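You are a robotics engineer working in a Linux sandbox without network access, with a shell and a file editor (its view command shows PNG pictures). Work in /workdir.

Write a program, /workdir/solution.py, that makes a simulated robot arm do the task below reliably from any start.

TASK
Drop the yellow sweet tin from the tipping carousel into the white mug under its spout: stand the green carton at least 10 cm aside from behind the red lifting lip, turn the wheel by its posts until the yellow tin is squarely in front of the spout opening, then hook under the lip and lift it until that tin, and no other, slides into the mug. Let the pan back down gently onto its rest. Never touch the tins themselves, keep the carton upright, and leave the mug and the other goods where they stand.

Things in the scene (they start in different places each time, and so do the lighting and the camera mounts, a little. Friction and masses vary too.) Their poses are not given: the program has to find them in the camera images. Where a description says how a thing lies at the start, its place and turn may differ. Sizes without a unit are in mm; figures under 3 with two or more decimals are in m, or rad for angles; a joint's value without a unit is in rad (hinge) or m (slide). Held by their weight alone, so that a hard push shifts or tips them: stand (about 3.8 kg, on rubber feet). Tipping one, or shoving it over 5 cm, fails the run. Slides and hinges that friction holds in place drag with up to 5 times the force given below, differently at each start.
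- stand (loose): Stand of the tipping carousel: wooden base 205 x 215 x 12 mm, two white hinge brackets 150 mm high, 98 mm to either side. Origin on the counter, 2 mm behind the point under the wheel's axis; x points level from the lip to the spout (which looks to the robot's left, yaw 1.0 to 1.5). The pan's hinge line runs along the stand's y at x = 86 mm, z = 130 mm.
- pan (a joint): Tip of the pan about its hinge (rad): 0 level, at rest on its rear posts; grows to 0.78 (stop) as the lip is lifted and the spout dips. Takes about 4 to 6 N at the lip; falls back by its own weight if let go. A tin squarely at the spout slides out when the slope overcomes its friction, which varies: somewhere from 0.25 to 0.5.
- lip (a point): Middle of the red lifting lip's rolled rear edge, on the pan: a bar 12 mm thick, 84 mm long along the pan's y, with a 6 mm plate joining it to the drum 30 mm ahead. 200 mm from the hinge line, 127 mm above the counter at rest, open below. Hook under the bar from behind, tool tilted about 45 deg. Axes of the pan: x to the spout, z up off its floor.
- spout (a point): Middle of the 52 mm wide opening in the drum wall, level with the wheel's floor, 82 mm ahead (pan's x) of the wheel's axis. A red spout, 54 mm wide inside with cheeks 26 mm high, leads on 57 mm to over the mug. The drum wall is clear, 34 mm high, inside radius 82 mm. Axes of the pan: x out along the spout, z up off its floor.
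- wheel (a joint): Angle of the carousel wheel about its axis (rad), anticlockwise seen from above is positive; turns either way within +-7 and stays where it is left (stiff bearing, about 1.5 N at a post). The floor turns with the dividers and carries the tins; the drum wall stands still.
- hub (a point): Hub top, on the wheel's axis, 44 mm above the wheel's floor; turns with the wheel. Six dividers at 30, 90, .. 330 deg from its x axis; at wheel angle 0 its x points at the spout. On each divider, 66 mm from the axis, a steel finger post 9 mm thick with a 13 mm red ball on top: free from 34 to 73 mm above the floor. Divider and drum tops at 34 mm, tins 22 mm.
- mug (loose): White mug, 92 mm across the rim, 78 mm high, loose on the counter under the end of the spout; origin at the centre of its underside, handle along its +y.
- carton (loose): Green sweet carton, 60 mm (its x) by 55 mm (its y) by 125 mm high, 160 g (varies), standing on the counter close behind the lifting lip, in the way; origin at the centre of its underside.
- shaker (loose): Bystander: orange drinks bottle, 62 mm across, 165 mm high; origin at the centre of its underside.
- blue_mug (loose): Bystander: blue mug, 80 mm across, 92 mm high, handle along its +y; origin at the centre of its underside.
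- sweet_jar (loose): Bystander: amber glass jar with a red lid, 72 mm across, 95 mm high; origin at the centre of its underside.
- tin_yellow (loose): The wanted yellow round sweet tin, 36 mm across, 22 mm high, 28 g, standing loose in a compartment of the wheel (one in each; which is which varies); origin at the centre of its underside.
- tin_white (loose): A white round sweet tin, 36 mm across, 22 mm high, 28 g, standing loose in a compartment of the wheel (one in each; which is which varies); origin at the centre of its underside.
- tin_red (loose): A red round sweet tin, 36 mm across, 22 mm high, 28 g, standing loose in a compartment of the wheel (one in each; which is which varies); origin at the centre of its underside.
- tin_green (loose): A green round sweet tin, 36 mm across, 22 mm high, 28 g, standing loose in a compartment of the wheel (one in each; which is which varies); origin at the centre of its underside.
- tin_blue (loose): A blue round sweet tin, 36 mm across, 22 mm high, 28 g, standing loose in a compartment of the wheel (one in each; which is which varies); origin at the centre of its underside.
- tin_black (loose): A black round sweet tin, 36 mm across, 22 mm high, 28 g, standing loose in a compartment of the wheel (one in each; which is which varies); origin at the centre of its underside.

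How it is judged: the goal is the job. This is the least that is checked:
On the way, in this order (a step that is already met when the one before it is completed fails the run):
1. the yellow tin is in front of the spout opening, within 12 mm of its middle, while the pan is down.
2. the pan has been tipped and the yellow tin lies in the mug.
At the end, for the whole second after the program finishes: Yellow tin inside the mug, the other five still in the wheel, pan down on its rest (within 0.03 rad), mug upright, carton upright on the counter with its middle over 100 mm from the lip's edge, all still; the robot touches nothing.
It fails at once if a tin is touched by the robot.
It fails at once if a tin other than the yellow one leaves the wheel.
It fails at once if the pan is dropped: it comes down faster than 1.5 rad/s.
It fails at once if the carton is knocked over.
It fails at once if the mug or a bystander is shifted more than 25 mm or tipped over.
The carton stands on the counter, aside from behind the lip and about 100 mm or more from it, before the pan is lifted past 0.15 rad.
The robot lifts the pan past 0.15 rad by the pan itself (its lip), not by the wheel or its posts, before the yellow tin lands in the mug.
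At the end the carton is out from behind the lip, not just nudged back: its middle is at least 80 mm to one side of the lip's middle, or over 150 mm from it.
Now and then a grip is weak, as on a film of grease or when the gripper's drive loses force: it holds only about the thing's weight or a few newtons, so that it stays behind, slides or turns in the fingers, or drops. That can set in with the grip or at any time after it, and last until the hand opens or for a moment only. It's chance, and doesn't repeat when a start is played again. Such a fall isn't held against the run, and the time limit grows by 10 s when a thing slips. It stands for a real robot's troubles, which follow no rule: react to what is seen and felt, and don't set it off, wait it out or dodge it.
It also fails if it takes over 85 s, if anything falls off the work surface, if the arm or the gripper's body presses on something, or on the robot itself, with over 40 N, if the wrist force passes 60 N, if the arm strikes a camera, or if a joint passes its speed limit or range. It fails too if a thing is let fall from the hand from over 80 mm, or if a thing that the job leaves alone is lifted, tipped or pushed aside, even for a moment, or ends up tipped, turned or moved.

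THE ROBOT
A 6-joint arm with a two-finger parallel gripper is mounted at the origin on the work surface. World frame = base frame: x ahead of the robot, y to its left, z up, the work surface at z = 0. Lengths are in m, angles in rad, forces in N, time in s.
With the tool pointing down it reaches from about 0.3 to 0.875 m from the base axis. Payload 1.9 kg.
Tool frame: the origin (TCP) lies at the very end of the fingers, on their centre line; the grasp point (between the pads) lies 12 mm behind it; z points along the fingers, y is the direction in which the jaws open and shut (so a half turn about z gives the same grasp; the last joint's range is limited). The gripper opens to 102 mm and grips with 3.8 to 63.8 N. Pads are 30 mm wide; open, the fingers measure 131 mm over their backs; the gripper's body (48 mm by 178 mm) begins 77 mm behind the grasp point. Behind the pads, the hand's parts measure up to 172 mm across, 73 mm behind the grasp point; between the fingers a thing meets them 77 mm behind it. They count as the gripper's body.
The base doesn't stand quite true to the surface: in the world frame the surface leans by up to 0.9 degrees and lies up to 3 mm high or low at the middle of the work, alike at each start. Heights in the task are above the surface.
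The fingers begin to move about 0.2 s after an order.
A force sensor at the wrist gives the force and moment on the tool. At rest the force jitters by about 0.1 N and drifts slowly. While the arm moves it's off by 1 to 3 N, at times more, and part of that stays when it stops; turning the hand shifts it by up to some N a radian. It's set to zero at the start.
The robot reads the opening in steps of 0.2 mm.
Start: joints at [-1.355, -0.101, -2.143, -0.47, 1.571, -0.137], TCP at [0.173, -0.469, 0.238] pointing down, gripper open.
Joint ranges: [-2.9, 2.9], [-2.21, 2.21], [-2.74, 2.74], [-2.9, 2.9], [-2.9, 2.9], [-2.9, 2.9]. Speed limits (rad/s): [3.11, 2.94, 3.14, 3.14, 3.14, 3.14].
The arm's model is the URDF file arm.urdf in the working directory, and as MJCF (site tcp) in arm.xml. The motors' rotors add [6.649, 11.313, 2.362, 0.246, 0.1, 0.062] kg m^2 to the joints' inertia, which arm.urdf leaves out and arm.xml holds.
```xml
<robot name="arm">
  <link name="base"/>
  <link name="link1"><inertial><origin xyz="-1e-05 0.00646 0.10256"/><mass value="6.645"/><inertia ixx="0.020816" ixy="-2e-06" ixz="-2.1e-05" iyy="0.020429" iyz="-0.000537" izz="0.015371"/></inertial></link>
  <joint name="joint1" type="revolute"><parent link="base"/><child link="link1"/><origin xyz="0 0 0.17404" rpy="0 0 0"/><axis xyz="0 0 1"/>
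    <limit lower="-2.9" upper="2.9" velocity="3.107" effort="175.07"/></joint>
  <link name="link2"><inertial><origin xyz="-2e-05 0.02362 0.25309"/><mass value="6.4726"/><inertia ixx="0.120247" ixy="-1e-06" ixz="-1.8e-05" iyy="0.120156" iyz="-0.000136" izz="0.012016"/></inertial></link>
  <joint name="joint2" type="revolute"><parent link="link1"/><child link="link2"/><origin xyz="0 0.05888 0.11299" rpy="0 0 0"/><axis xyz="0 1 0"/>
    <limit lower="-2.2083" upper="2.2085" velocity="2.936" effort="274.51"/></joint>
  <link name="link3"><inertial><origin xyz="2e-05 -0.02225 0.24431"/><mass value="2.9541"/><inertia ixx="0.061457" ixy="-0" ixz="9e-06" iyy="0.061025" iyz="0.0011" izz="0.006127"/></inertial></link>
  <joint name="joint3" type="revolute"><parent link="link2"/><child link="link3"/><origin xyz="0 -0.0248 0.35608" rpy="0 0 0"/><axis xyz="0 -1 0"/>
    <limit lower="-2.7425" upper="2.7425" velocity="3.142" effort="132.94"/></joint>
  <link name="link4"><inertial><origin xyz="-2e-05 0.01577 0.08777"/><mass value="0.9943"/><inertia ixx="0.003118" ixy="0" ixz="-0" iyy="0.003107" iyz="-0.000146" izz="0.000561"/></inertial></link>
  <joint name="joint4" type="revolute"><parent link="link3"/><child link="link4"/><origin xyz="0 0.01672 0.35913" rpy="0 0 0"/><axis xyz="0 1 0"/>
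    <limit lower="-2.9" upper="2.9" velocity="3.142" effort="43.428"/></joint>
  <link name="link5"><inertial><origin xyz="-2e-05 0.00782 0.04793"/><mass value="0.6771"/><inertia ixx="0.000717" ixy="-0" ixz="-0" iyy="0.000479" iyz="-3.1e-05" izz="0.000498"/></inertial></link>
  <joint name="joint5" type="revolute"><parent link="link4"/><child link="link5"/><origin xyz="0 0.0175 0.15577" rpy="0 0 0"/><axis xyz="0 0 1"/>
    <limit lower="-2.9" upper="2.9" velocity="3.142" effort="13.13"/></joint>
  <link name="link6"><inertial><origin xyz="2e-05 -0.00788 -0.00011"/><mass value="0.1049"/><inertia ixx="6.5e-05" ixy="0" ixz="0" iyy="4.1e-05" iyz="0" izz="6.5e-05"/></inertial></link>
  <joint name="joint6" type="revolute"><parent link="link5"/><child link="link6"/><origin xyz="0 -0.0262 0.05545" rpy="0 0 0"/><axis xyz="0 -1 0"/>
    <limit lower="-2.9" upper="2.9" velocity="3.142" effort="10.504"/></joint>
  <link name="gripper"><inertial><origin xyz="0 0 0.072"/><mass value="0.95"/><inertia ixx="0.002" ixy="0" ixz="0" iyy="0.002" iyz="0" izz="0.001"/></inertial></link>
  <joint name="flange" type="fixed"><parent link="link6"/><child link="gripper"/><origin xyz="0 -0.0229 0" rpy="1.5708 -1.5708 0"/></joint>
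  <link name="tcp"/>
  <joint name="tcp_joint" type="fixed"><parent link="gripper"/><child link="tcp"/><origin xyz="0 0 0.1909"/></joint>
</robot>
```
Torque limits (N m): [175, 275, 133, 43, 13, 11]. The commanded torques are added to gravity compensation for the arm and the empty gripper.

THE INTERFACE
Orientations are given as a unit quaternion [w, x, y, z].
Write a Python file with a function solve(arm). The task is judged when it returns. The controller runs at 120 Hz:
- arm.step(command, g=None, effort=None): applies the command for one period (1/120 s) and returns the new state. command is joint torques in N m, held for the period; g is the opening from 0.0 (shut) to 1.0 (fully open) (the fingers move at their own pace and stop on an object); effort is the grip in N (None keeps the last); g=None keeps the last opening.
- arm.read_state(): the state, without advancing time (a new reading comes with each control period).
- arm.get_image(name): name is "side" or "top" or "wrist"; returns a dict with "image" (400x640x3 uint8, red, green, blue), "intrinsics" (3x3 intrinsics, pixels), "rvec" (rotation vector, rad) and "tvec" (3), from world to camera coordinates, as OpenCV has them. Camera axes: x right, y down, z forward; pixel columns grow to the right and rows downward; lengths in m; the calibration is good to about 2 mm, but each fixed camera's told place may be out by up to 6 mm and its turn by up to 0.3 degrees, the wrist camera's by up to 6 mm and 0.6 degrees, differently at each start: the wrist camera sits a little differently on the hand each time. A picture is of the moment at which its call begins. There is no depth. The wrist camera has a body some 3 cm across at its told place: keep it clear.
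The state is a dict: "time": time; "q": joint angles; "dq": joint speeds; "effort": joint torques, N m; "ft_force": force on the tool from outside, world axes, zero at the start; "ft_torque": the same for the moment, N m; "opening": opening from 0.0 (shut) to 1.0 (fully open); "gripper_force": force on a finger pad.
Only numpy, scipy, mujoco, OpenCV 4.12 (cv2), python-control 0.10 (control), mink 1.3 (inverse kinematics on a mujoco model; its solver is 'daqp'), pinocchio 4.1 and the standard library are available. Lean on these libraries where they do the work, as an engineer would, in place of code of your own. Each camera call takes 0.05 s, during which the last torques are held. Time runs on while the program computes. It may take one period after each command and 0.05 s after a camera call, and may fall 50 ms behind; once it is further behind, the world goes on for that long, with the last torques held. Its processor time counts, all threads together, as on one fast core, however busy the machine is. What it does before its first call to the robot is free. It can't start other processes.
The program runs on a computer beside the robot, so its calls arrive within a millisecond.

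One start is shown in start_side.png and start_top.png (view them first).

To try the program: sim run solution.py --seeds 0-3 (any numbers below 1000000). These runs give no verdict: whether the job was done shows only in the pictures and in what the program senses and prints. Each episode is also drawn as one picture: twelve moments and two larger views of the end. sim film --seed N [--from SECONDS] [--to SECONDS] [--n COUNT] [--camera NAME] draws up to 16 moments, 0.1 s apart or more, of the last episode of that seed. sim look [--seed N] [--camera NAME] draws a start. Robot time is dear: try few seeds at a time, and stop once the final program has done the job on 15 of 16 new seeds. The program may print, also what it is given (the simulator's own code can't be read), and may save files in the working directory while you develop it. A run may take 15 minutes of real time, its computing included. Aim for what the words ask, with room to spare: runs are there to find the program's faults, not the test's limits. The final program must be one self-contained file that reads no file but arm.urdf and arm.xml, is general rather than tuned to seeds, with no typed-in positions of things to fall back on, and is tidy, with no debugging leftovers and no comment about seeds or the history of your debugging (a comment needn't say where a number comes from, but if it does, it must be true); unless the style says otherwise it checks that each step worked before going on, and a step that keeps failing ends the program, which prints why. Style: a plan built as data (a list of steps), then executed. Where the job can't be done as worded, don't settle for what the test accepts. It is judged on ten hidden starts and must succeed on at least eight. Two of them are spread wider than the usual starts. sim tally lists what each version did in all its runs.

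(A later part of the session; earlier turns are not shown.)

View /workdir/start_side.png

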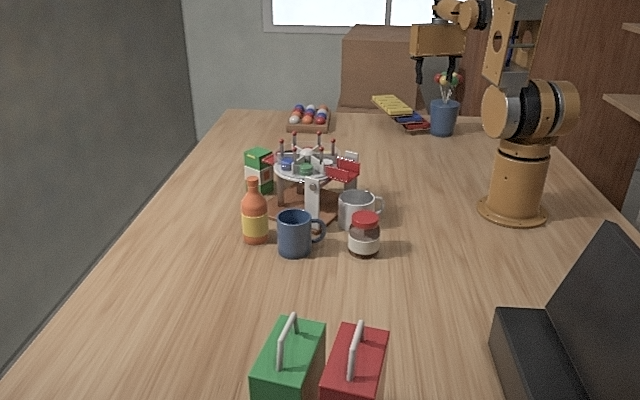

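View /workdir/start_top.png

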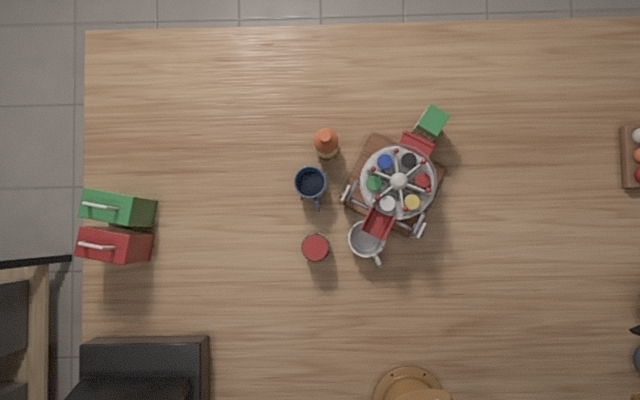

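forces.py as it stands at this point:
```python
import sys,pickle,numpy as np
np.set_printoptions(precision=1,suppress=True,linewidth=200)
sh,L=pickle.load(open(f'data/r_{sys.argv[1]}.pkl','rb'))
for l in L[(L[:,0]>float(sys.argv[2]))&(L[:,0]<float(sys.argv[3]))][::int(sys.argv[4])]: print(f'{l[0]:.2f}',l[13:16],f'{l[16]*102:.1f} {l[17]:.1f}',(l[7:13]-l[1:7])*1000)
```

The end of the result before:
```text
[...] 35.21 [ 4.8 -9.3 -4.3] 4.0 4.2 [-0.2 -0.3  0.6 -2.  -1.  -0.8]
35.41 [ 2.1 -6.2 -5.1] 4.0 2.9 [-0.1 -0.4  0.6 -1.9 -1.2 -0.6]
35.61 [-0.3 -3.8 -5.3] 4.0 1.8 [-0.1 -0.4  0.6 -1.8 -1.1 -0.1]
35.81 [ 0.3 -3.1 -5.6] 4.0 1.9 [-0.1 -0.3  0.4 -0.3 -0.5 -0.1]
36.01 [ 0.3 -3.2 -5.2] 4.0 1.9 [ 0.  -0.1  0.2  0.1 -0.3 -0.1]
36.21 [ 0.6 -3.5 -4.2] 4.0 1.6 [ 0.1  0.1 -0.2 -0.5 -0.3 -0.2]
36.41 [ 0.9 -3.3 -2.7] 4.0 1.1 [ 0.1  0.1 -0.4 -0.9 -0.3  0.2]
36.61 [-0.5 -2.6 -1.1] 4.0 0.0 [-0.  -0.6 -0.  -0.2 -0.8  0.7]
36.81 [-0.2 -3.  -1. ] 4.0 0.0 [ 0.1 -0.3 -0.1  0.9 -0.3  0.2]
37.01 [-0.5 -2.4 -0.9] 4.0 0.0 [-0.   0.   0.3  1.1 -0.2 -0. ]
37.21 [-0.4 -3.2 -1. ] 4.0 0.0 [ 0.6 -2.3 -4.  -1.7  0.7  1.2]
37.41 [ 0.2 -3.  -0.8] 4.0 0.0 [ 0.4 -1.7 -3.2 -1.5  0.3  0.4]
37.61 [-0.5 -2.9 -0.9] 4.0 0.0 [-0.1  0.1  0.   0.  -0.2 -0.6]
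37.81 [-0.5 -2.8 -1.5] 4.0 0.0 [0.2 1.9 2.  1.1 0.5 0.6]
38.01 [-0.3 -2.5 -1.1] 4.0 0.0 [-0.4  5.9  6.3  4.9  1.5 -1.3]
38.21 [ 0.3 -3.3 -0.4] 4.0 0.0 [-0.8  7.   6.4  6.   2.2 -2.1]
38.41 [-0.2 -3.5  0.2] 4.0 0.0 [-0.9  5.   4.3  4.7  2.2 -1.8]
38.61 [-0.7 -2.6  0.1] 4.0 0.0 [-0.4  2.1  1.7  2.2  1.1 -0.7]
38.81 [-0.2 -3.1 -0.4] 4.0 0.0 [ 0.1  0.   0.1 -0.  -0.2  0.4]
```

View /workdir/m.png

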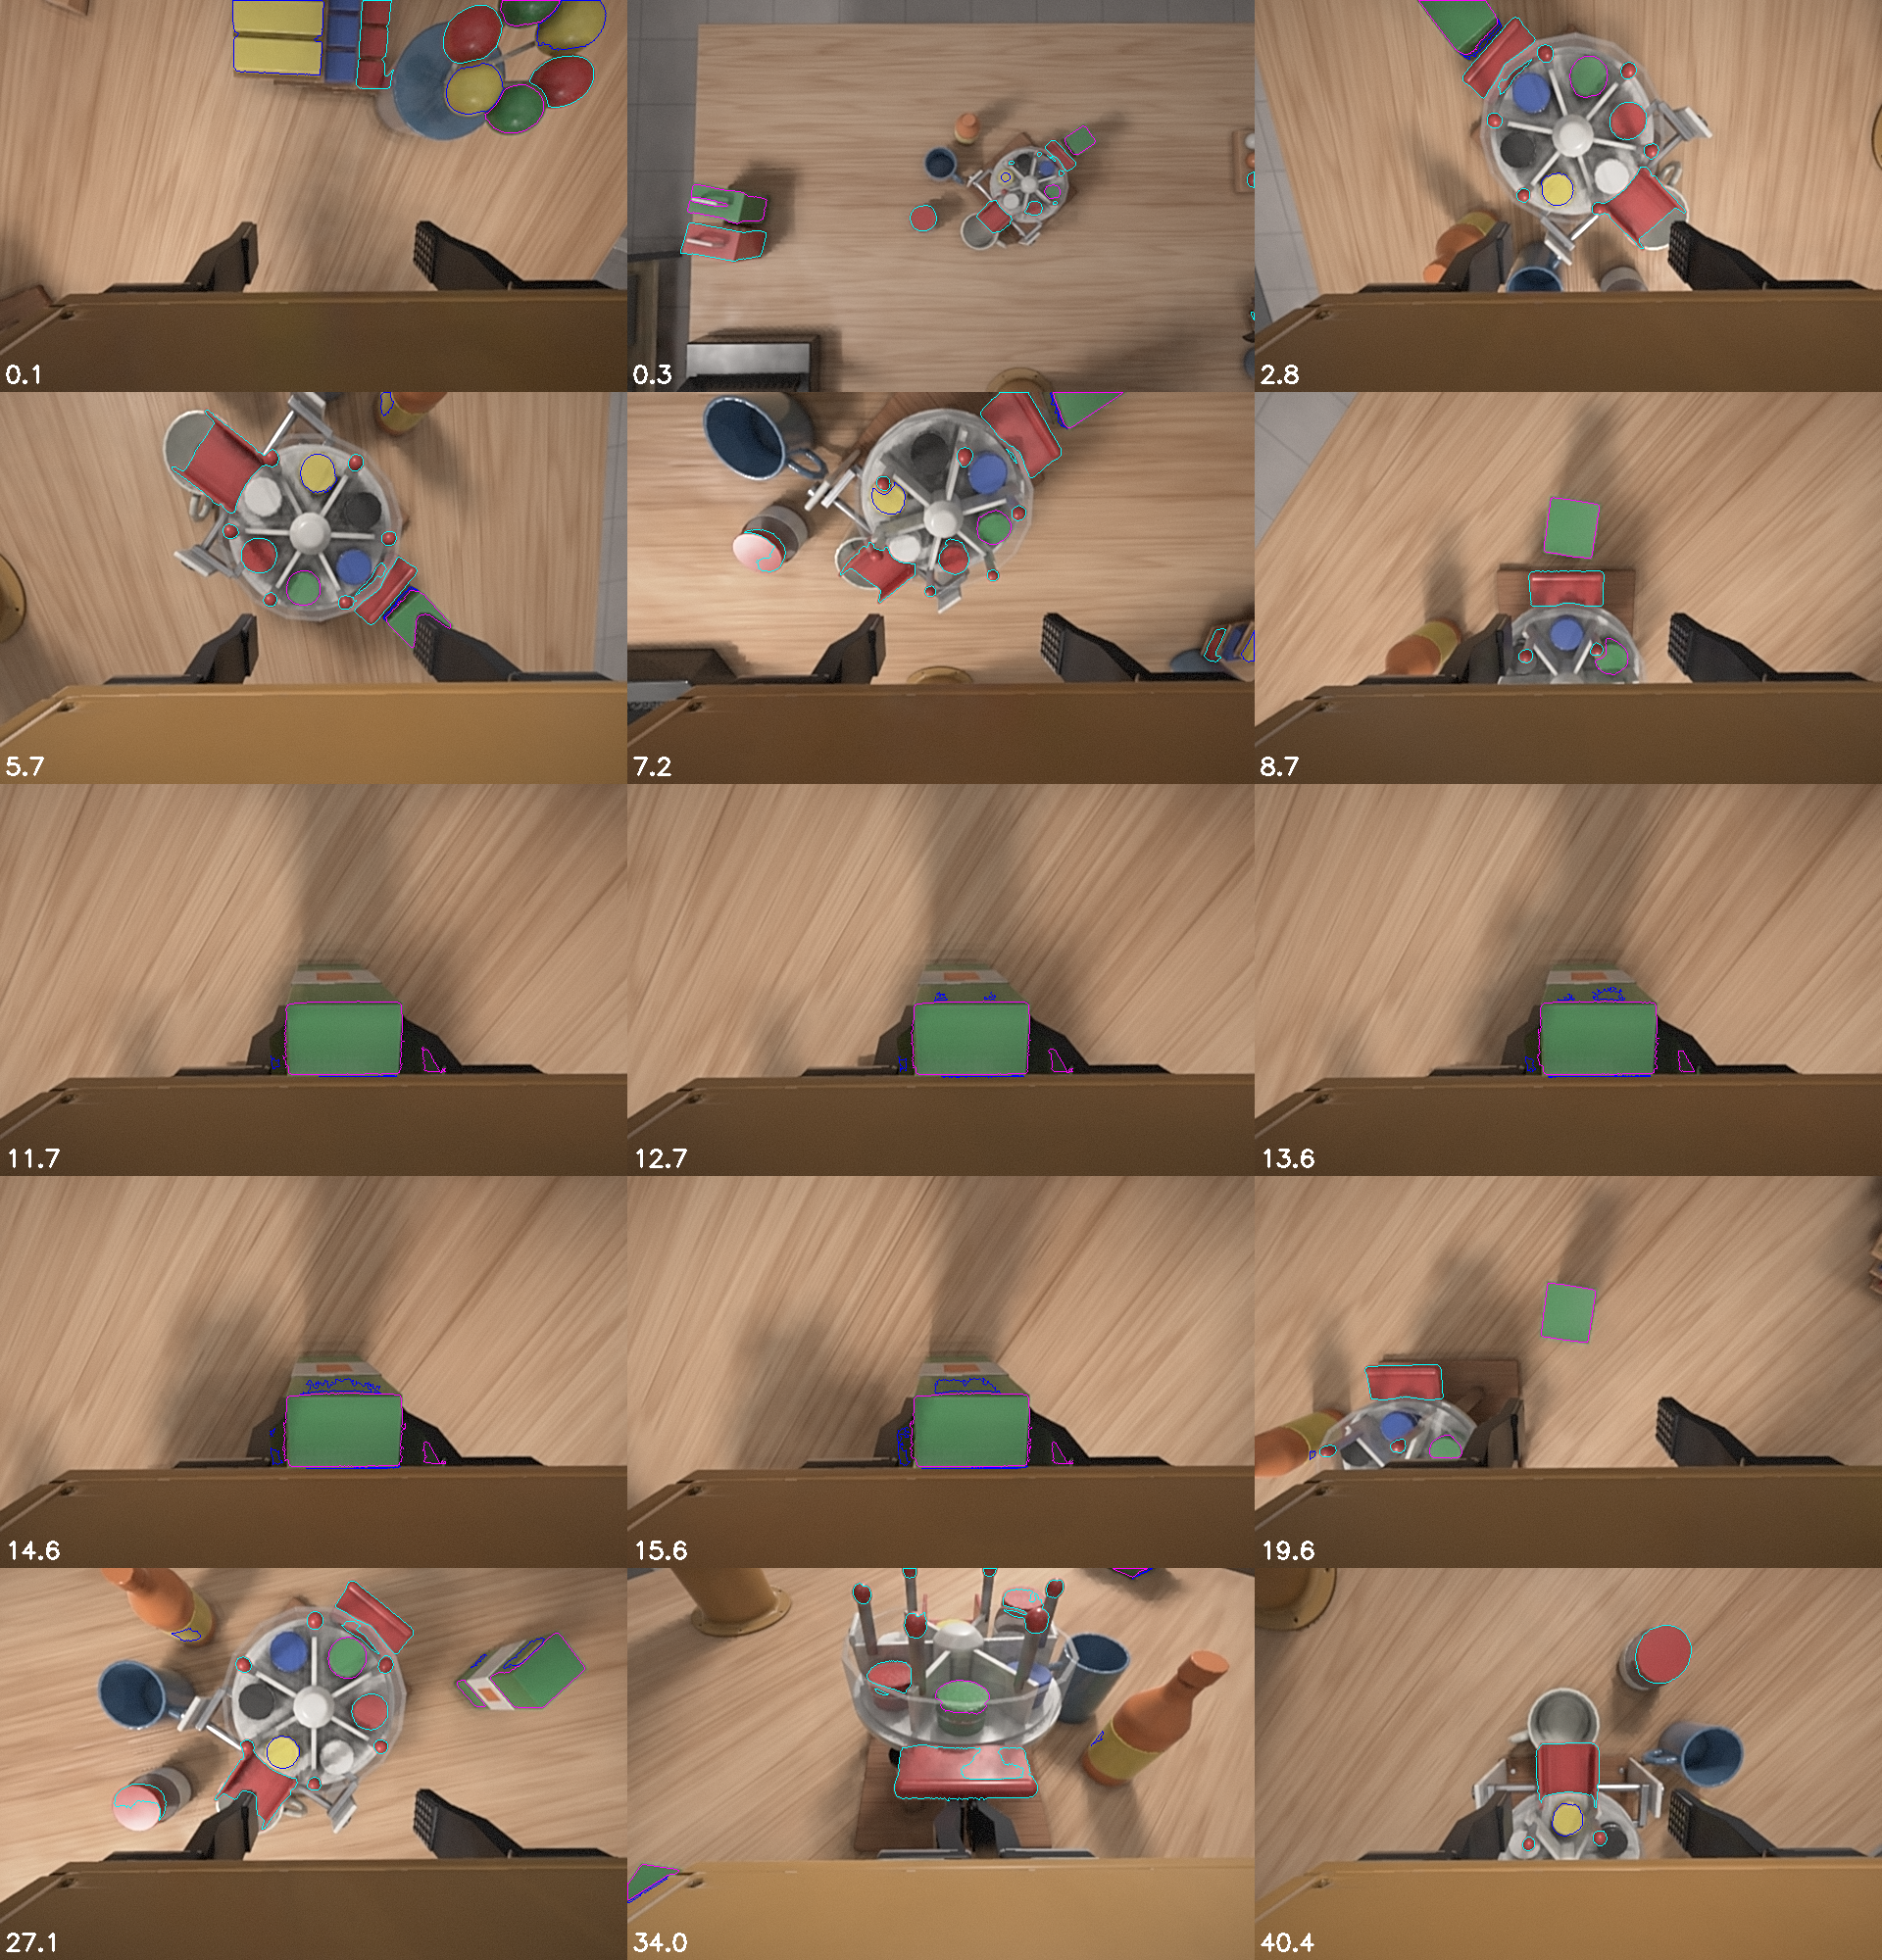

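```bash
cd /workdir; sim film --seed 0 --from 32 --to 34.2 --n 2 --camera top; sim film --seed 0 --from 32 --to 34.2 --n 2 --camera side; python3 forces.py 551_-7 16.45 16.7 2;python3 forces.py 551_-7 11.3 11.5 2
```

```text
picture: /workdir/pics/part_0_0.png
picture: /workdir/pics/part_1_0.png
16.46 [-0.3  0.1 -1.2] 54.9 29.9 [ 0.  -0.5  0.   1.7 -0.   0. ]
16.48 [-0.6  0.3 -1.5] 54.9 29.9 [ 0.  -0.4  0.   1.7  0.   0.1]
16.49 [-0.3 -0.  -1.3] 54.9 29.9 [ 0.  -0.4  0.   1.6 -0.   0. ]
16.51 [-0.5  0.2 -1.6] 54.9 29.9 [ 0.  -0.3 -0.   1.6  0.   0. ]
16.52 [-0.4  0.2 -1.2] 54.9 29.9 [-0.  -0.3  0.   1.7 -0.   0. ]
16.54 [-0.5  0.1 -1.4] 54.9 29.9 [ 0.  -0.2  0.   1.6  0.   0.1]
16.56 [-0.5  0.  -1.3] 54.9 29.9 [ 0.  -0.2  0.1  1.6  0.   0. ]
16.57 [-0.5  0.2 -1.6] 54.9 29.9 [ 0.  -0.2  0.   1.7 -0.   0.1]
16.59 [-0.5  0.1 -1.5] 54.9 29.9 [-0.  -0.1  0.1  1.6 -0.   0. ]
16.61 [-0.2  0.2 -1.5] 55.1 19.9 [ 0.  -0.2  0.1  1.6  0.   0. ]
16.62 [-0.4  0.1 -1.3] 55.1 19.9 [ 0.  -0.1  0.1  1.6 -0.   0. ]
16.64 [-0.4  0.3 -1.3] 55.1 19.9 [ 0.  -0.1  0.1  1.4 -0.   0. ]
16.66 [-0.4  0.2 -1.5] 55.1 19.9 [-0.1 -0.1  0.1  1.2  0.   0. ]
16.68 [-0.4  0.2 -1.2] 55.1 19.9 [ 0.1 -0.   0.1  1.1  0.   0. ]
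16.69 [-0.6  0.4 -1.5] 55.1 19.9 [ 0.  -0.1  0.1  1.   0.   0. ]
11.31 [-0.5  0.2 -0.3] 78.5 0.0 [-0.  -0.  -0.1 -0.3 -0.1 -0. ]
11.32 [-0.5  0.2 -0.2] 75.5 0.0 [ 0.  -0.  -0.  -0.3 -0.  -0. ]
11.34 [-0.3  0.3 -0.2] 71.8 0.0 [ 0.  -0.  -0.1 -0.3 -0.1 -0. ]
11.36 [-0.6  0.2 -0.2] 67.9 0.0 [-0.  -0.1 -0.1 -0.2 -0.1 -0. ]
11.38 [-0.5 -0.  -0.3] 63.5 0.0 [-0.  -0.  -0.1 -0.3 -0.   0. ]
11.39 [-0.5  0.1 -0. ] 58.9 0.0 [ 0.  -0.  -0.  -0.3 -0.1 -0. ]
11.41 [-0.3 -2.8 -1.2] 54.9 29.2 [ 0.  -0.  -0.1 -0.2 -0.  -0.1]
11.43 [-0.5  0.4 -0.1] 54.9 29.9 [-0.   0.  -0.  -0.3 -0.1  0. ]
11.44 [-0.4  0.3 -0.3] 54.9 29.9 [ 0.  -0.1 -0.1 -0.3 -0.1 -0.1]
11.46 [-0.3  0.3  0.2] 54.9 29.9 [-0.  -0.   0.  -0.3 -0.1 -0. ]
11.47 [-0.4  0.4 -0.1] 54.9 29.9 [-0.   0.  -0.  -0.3 -0.2 -0. ]
11.49 [-0.5  0.3  0. ] 54.9 29.9 [ 0.  -0.  -0.  -0.3 -0.1  0. ]
```

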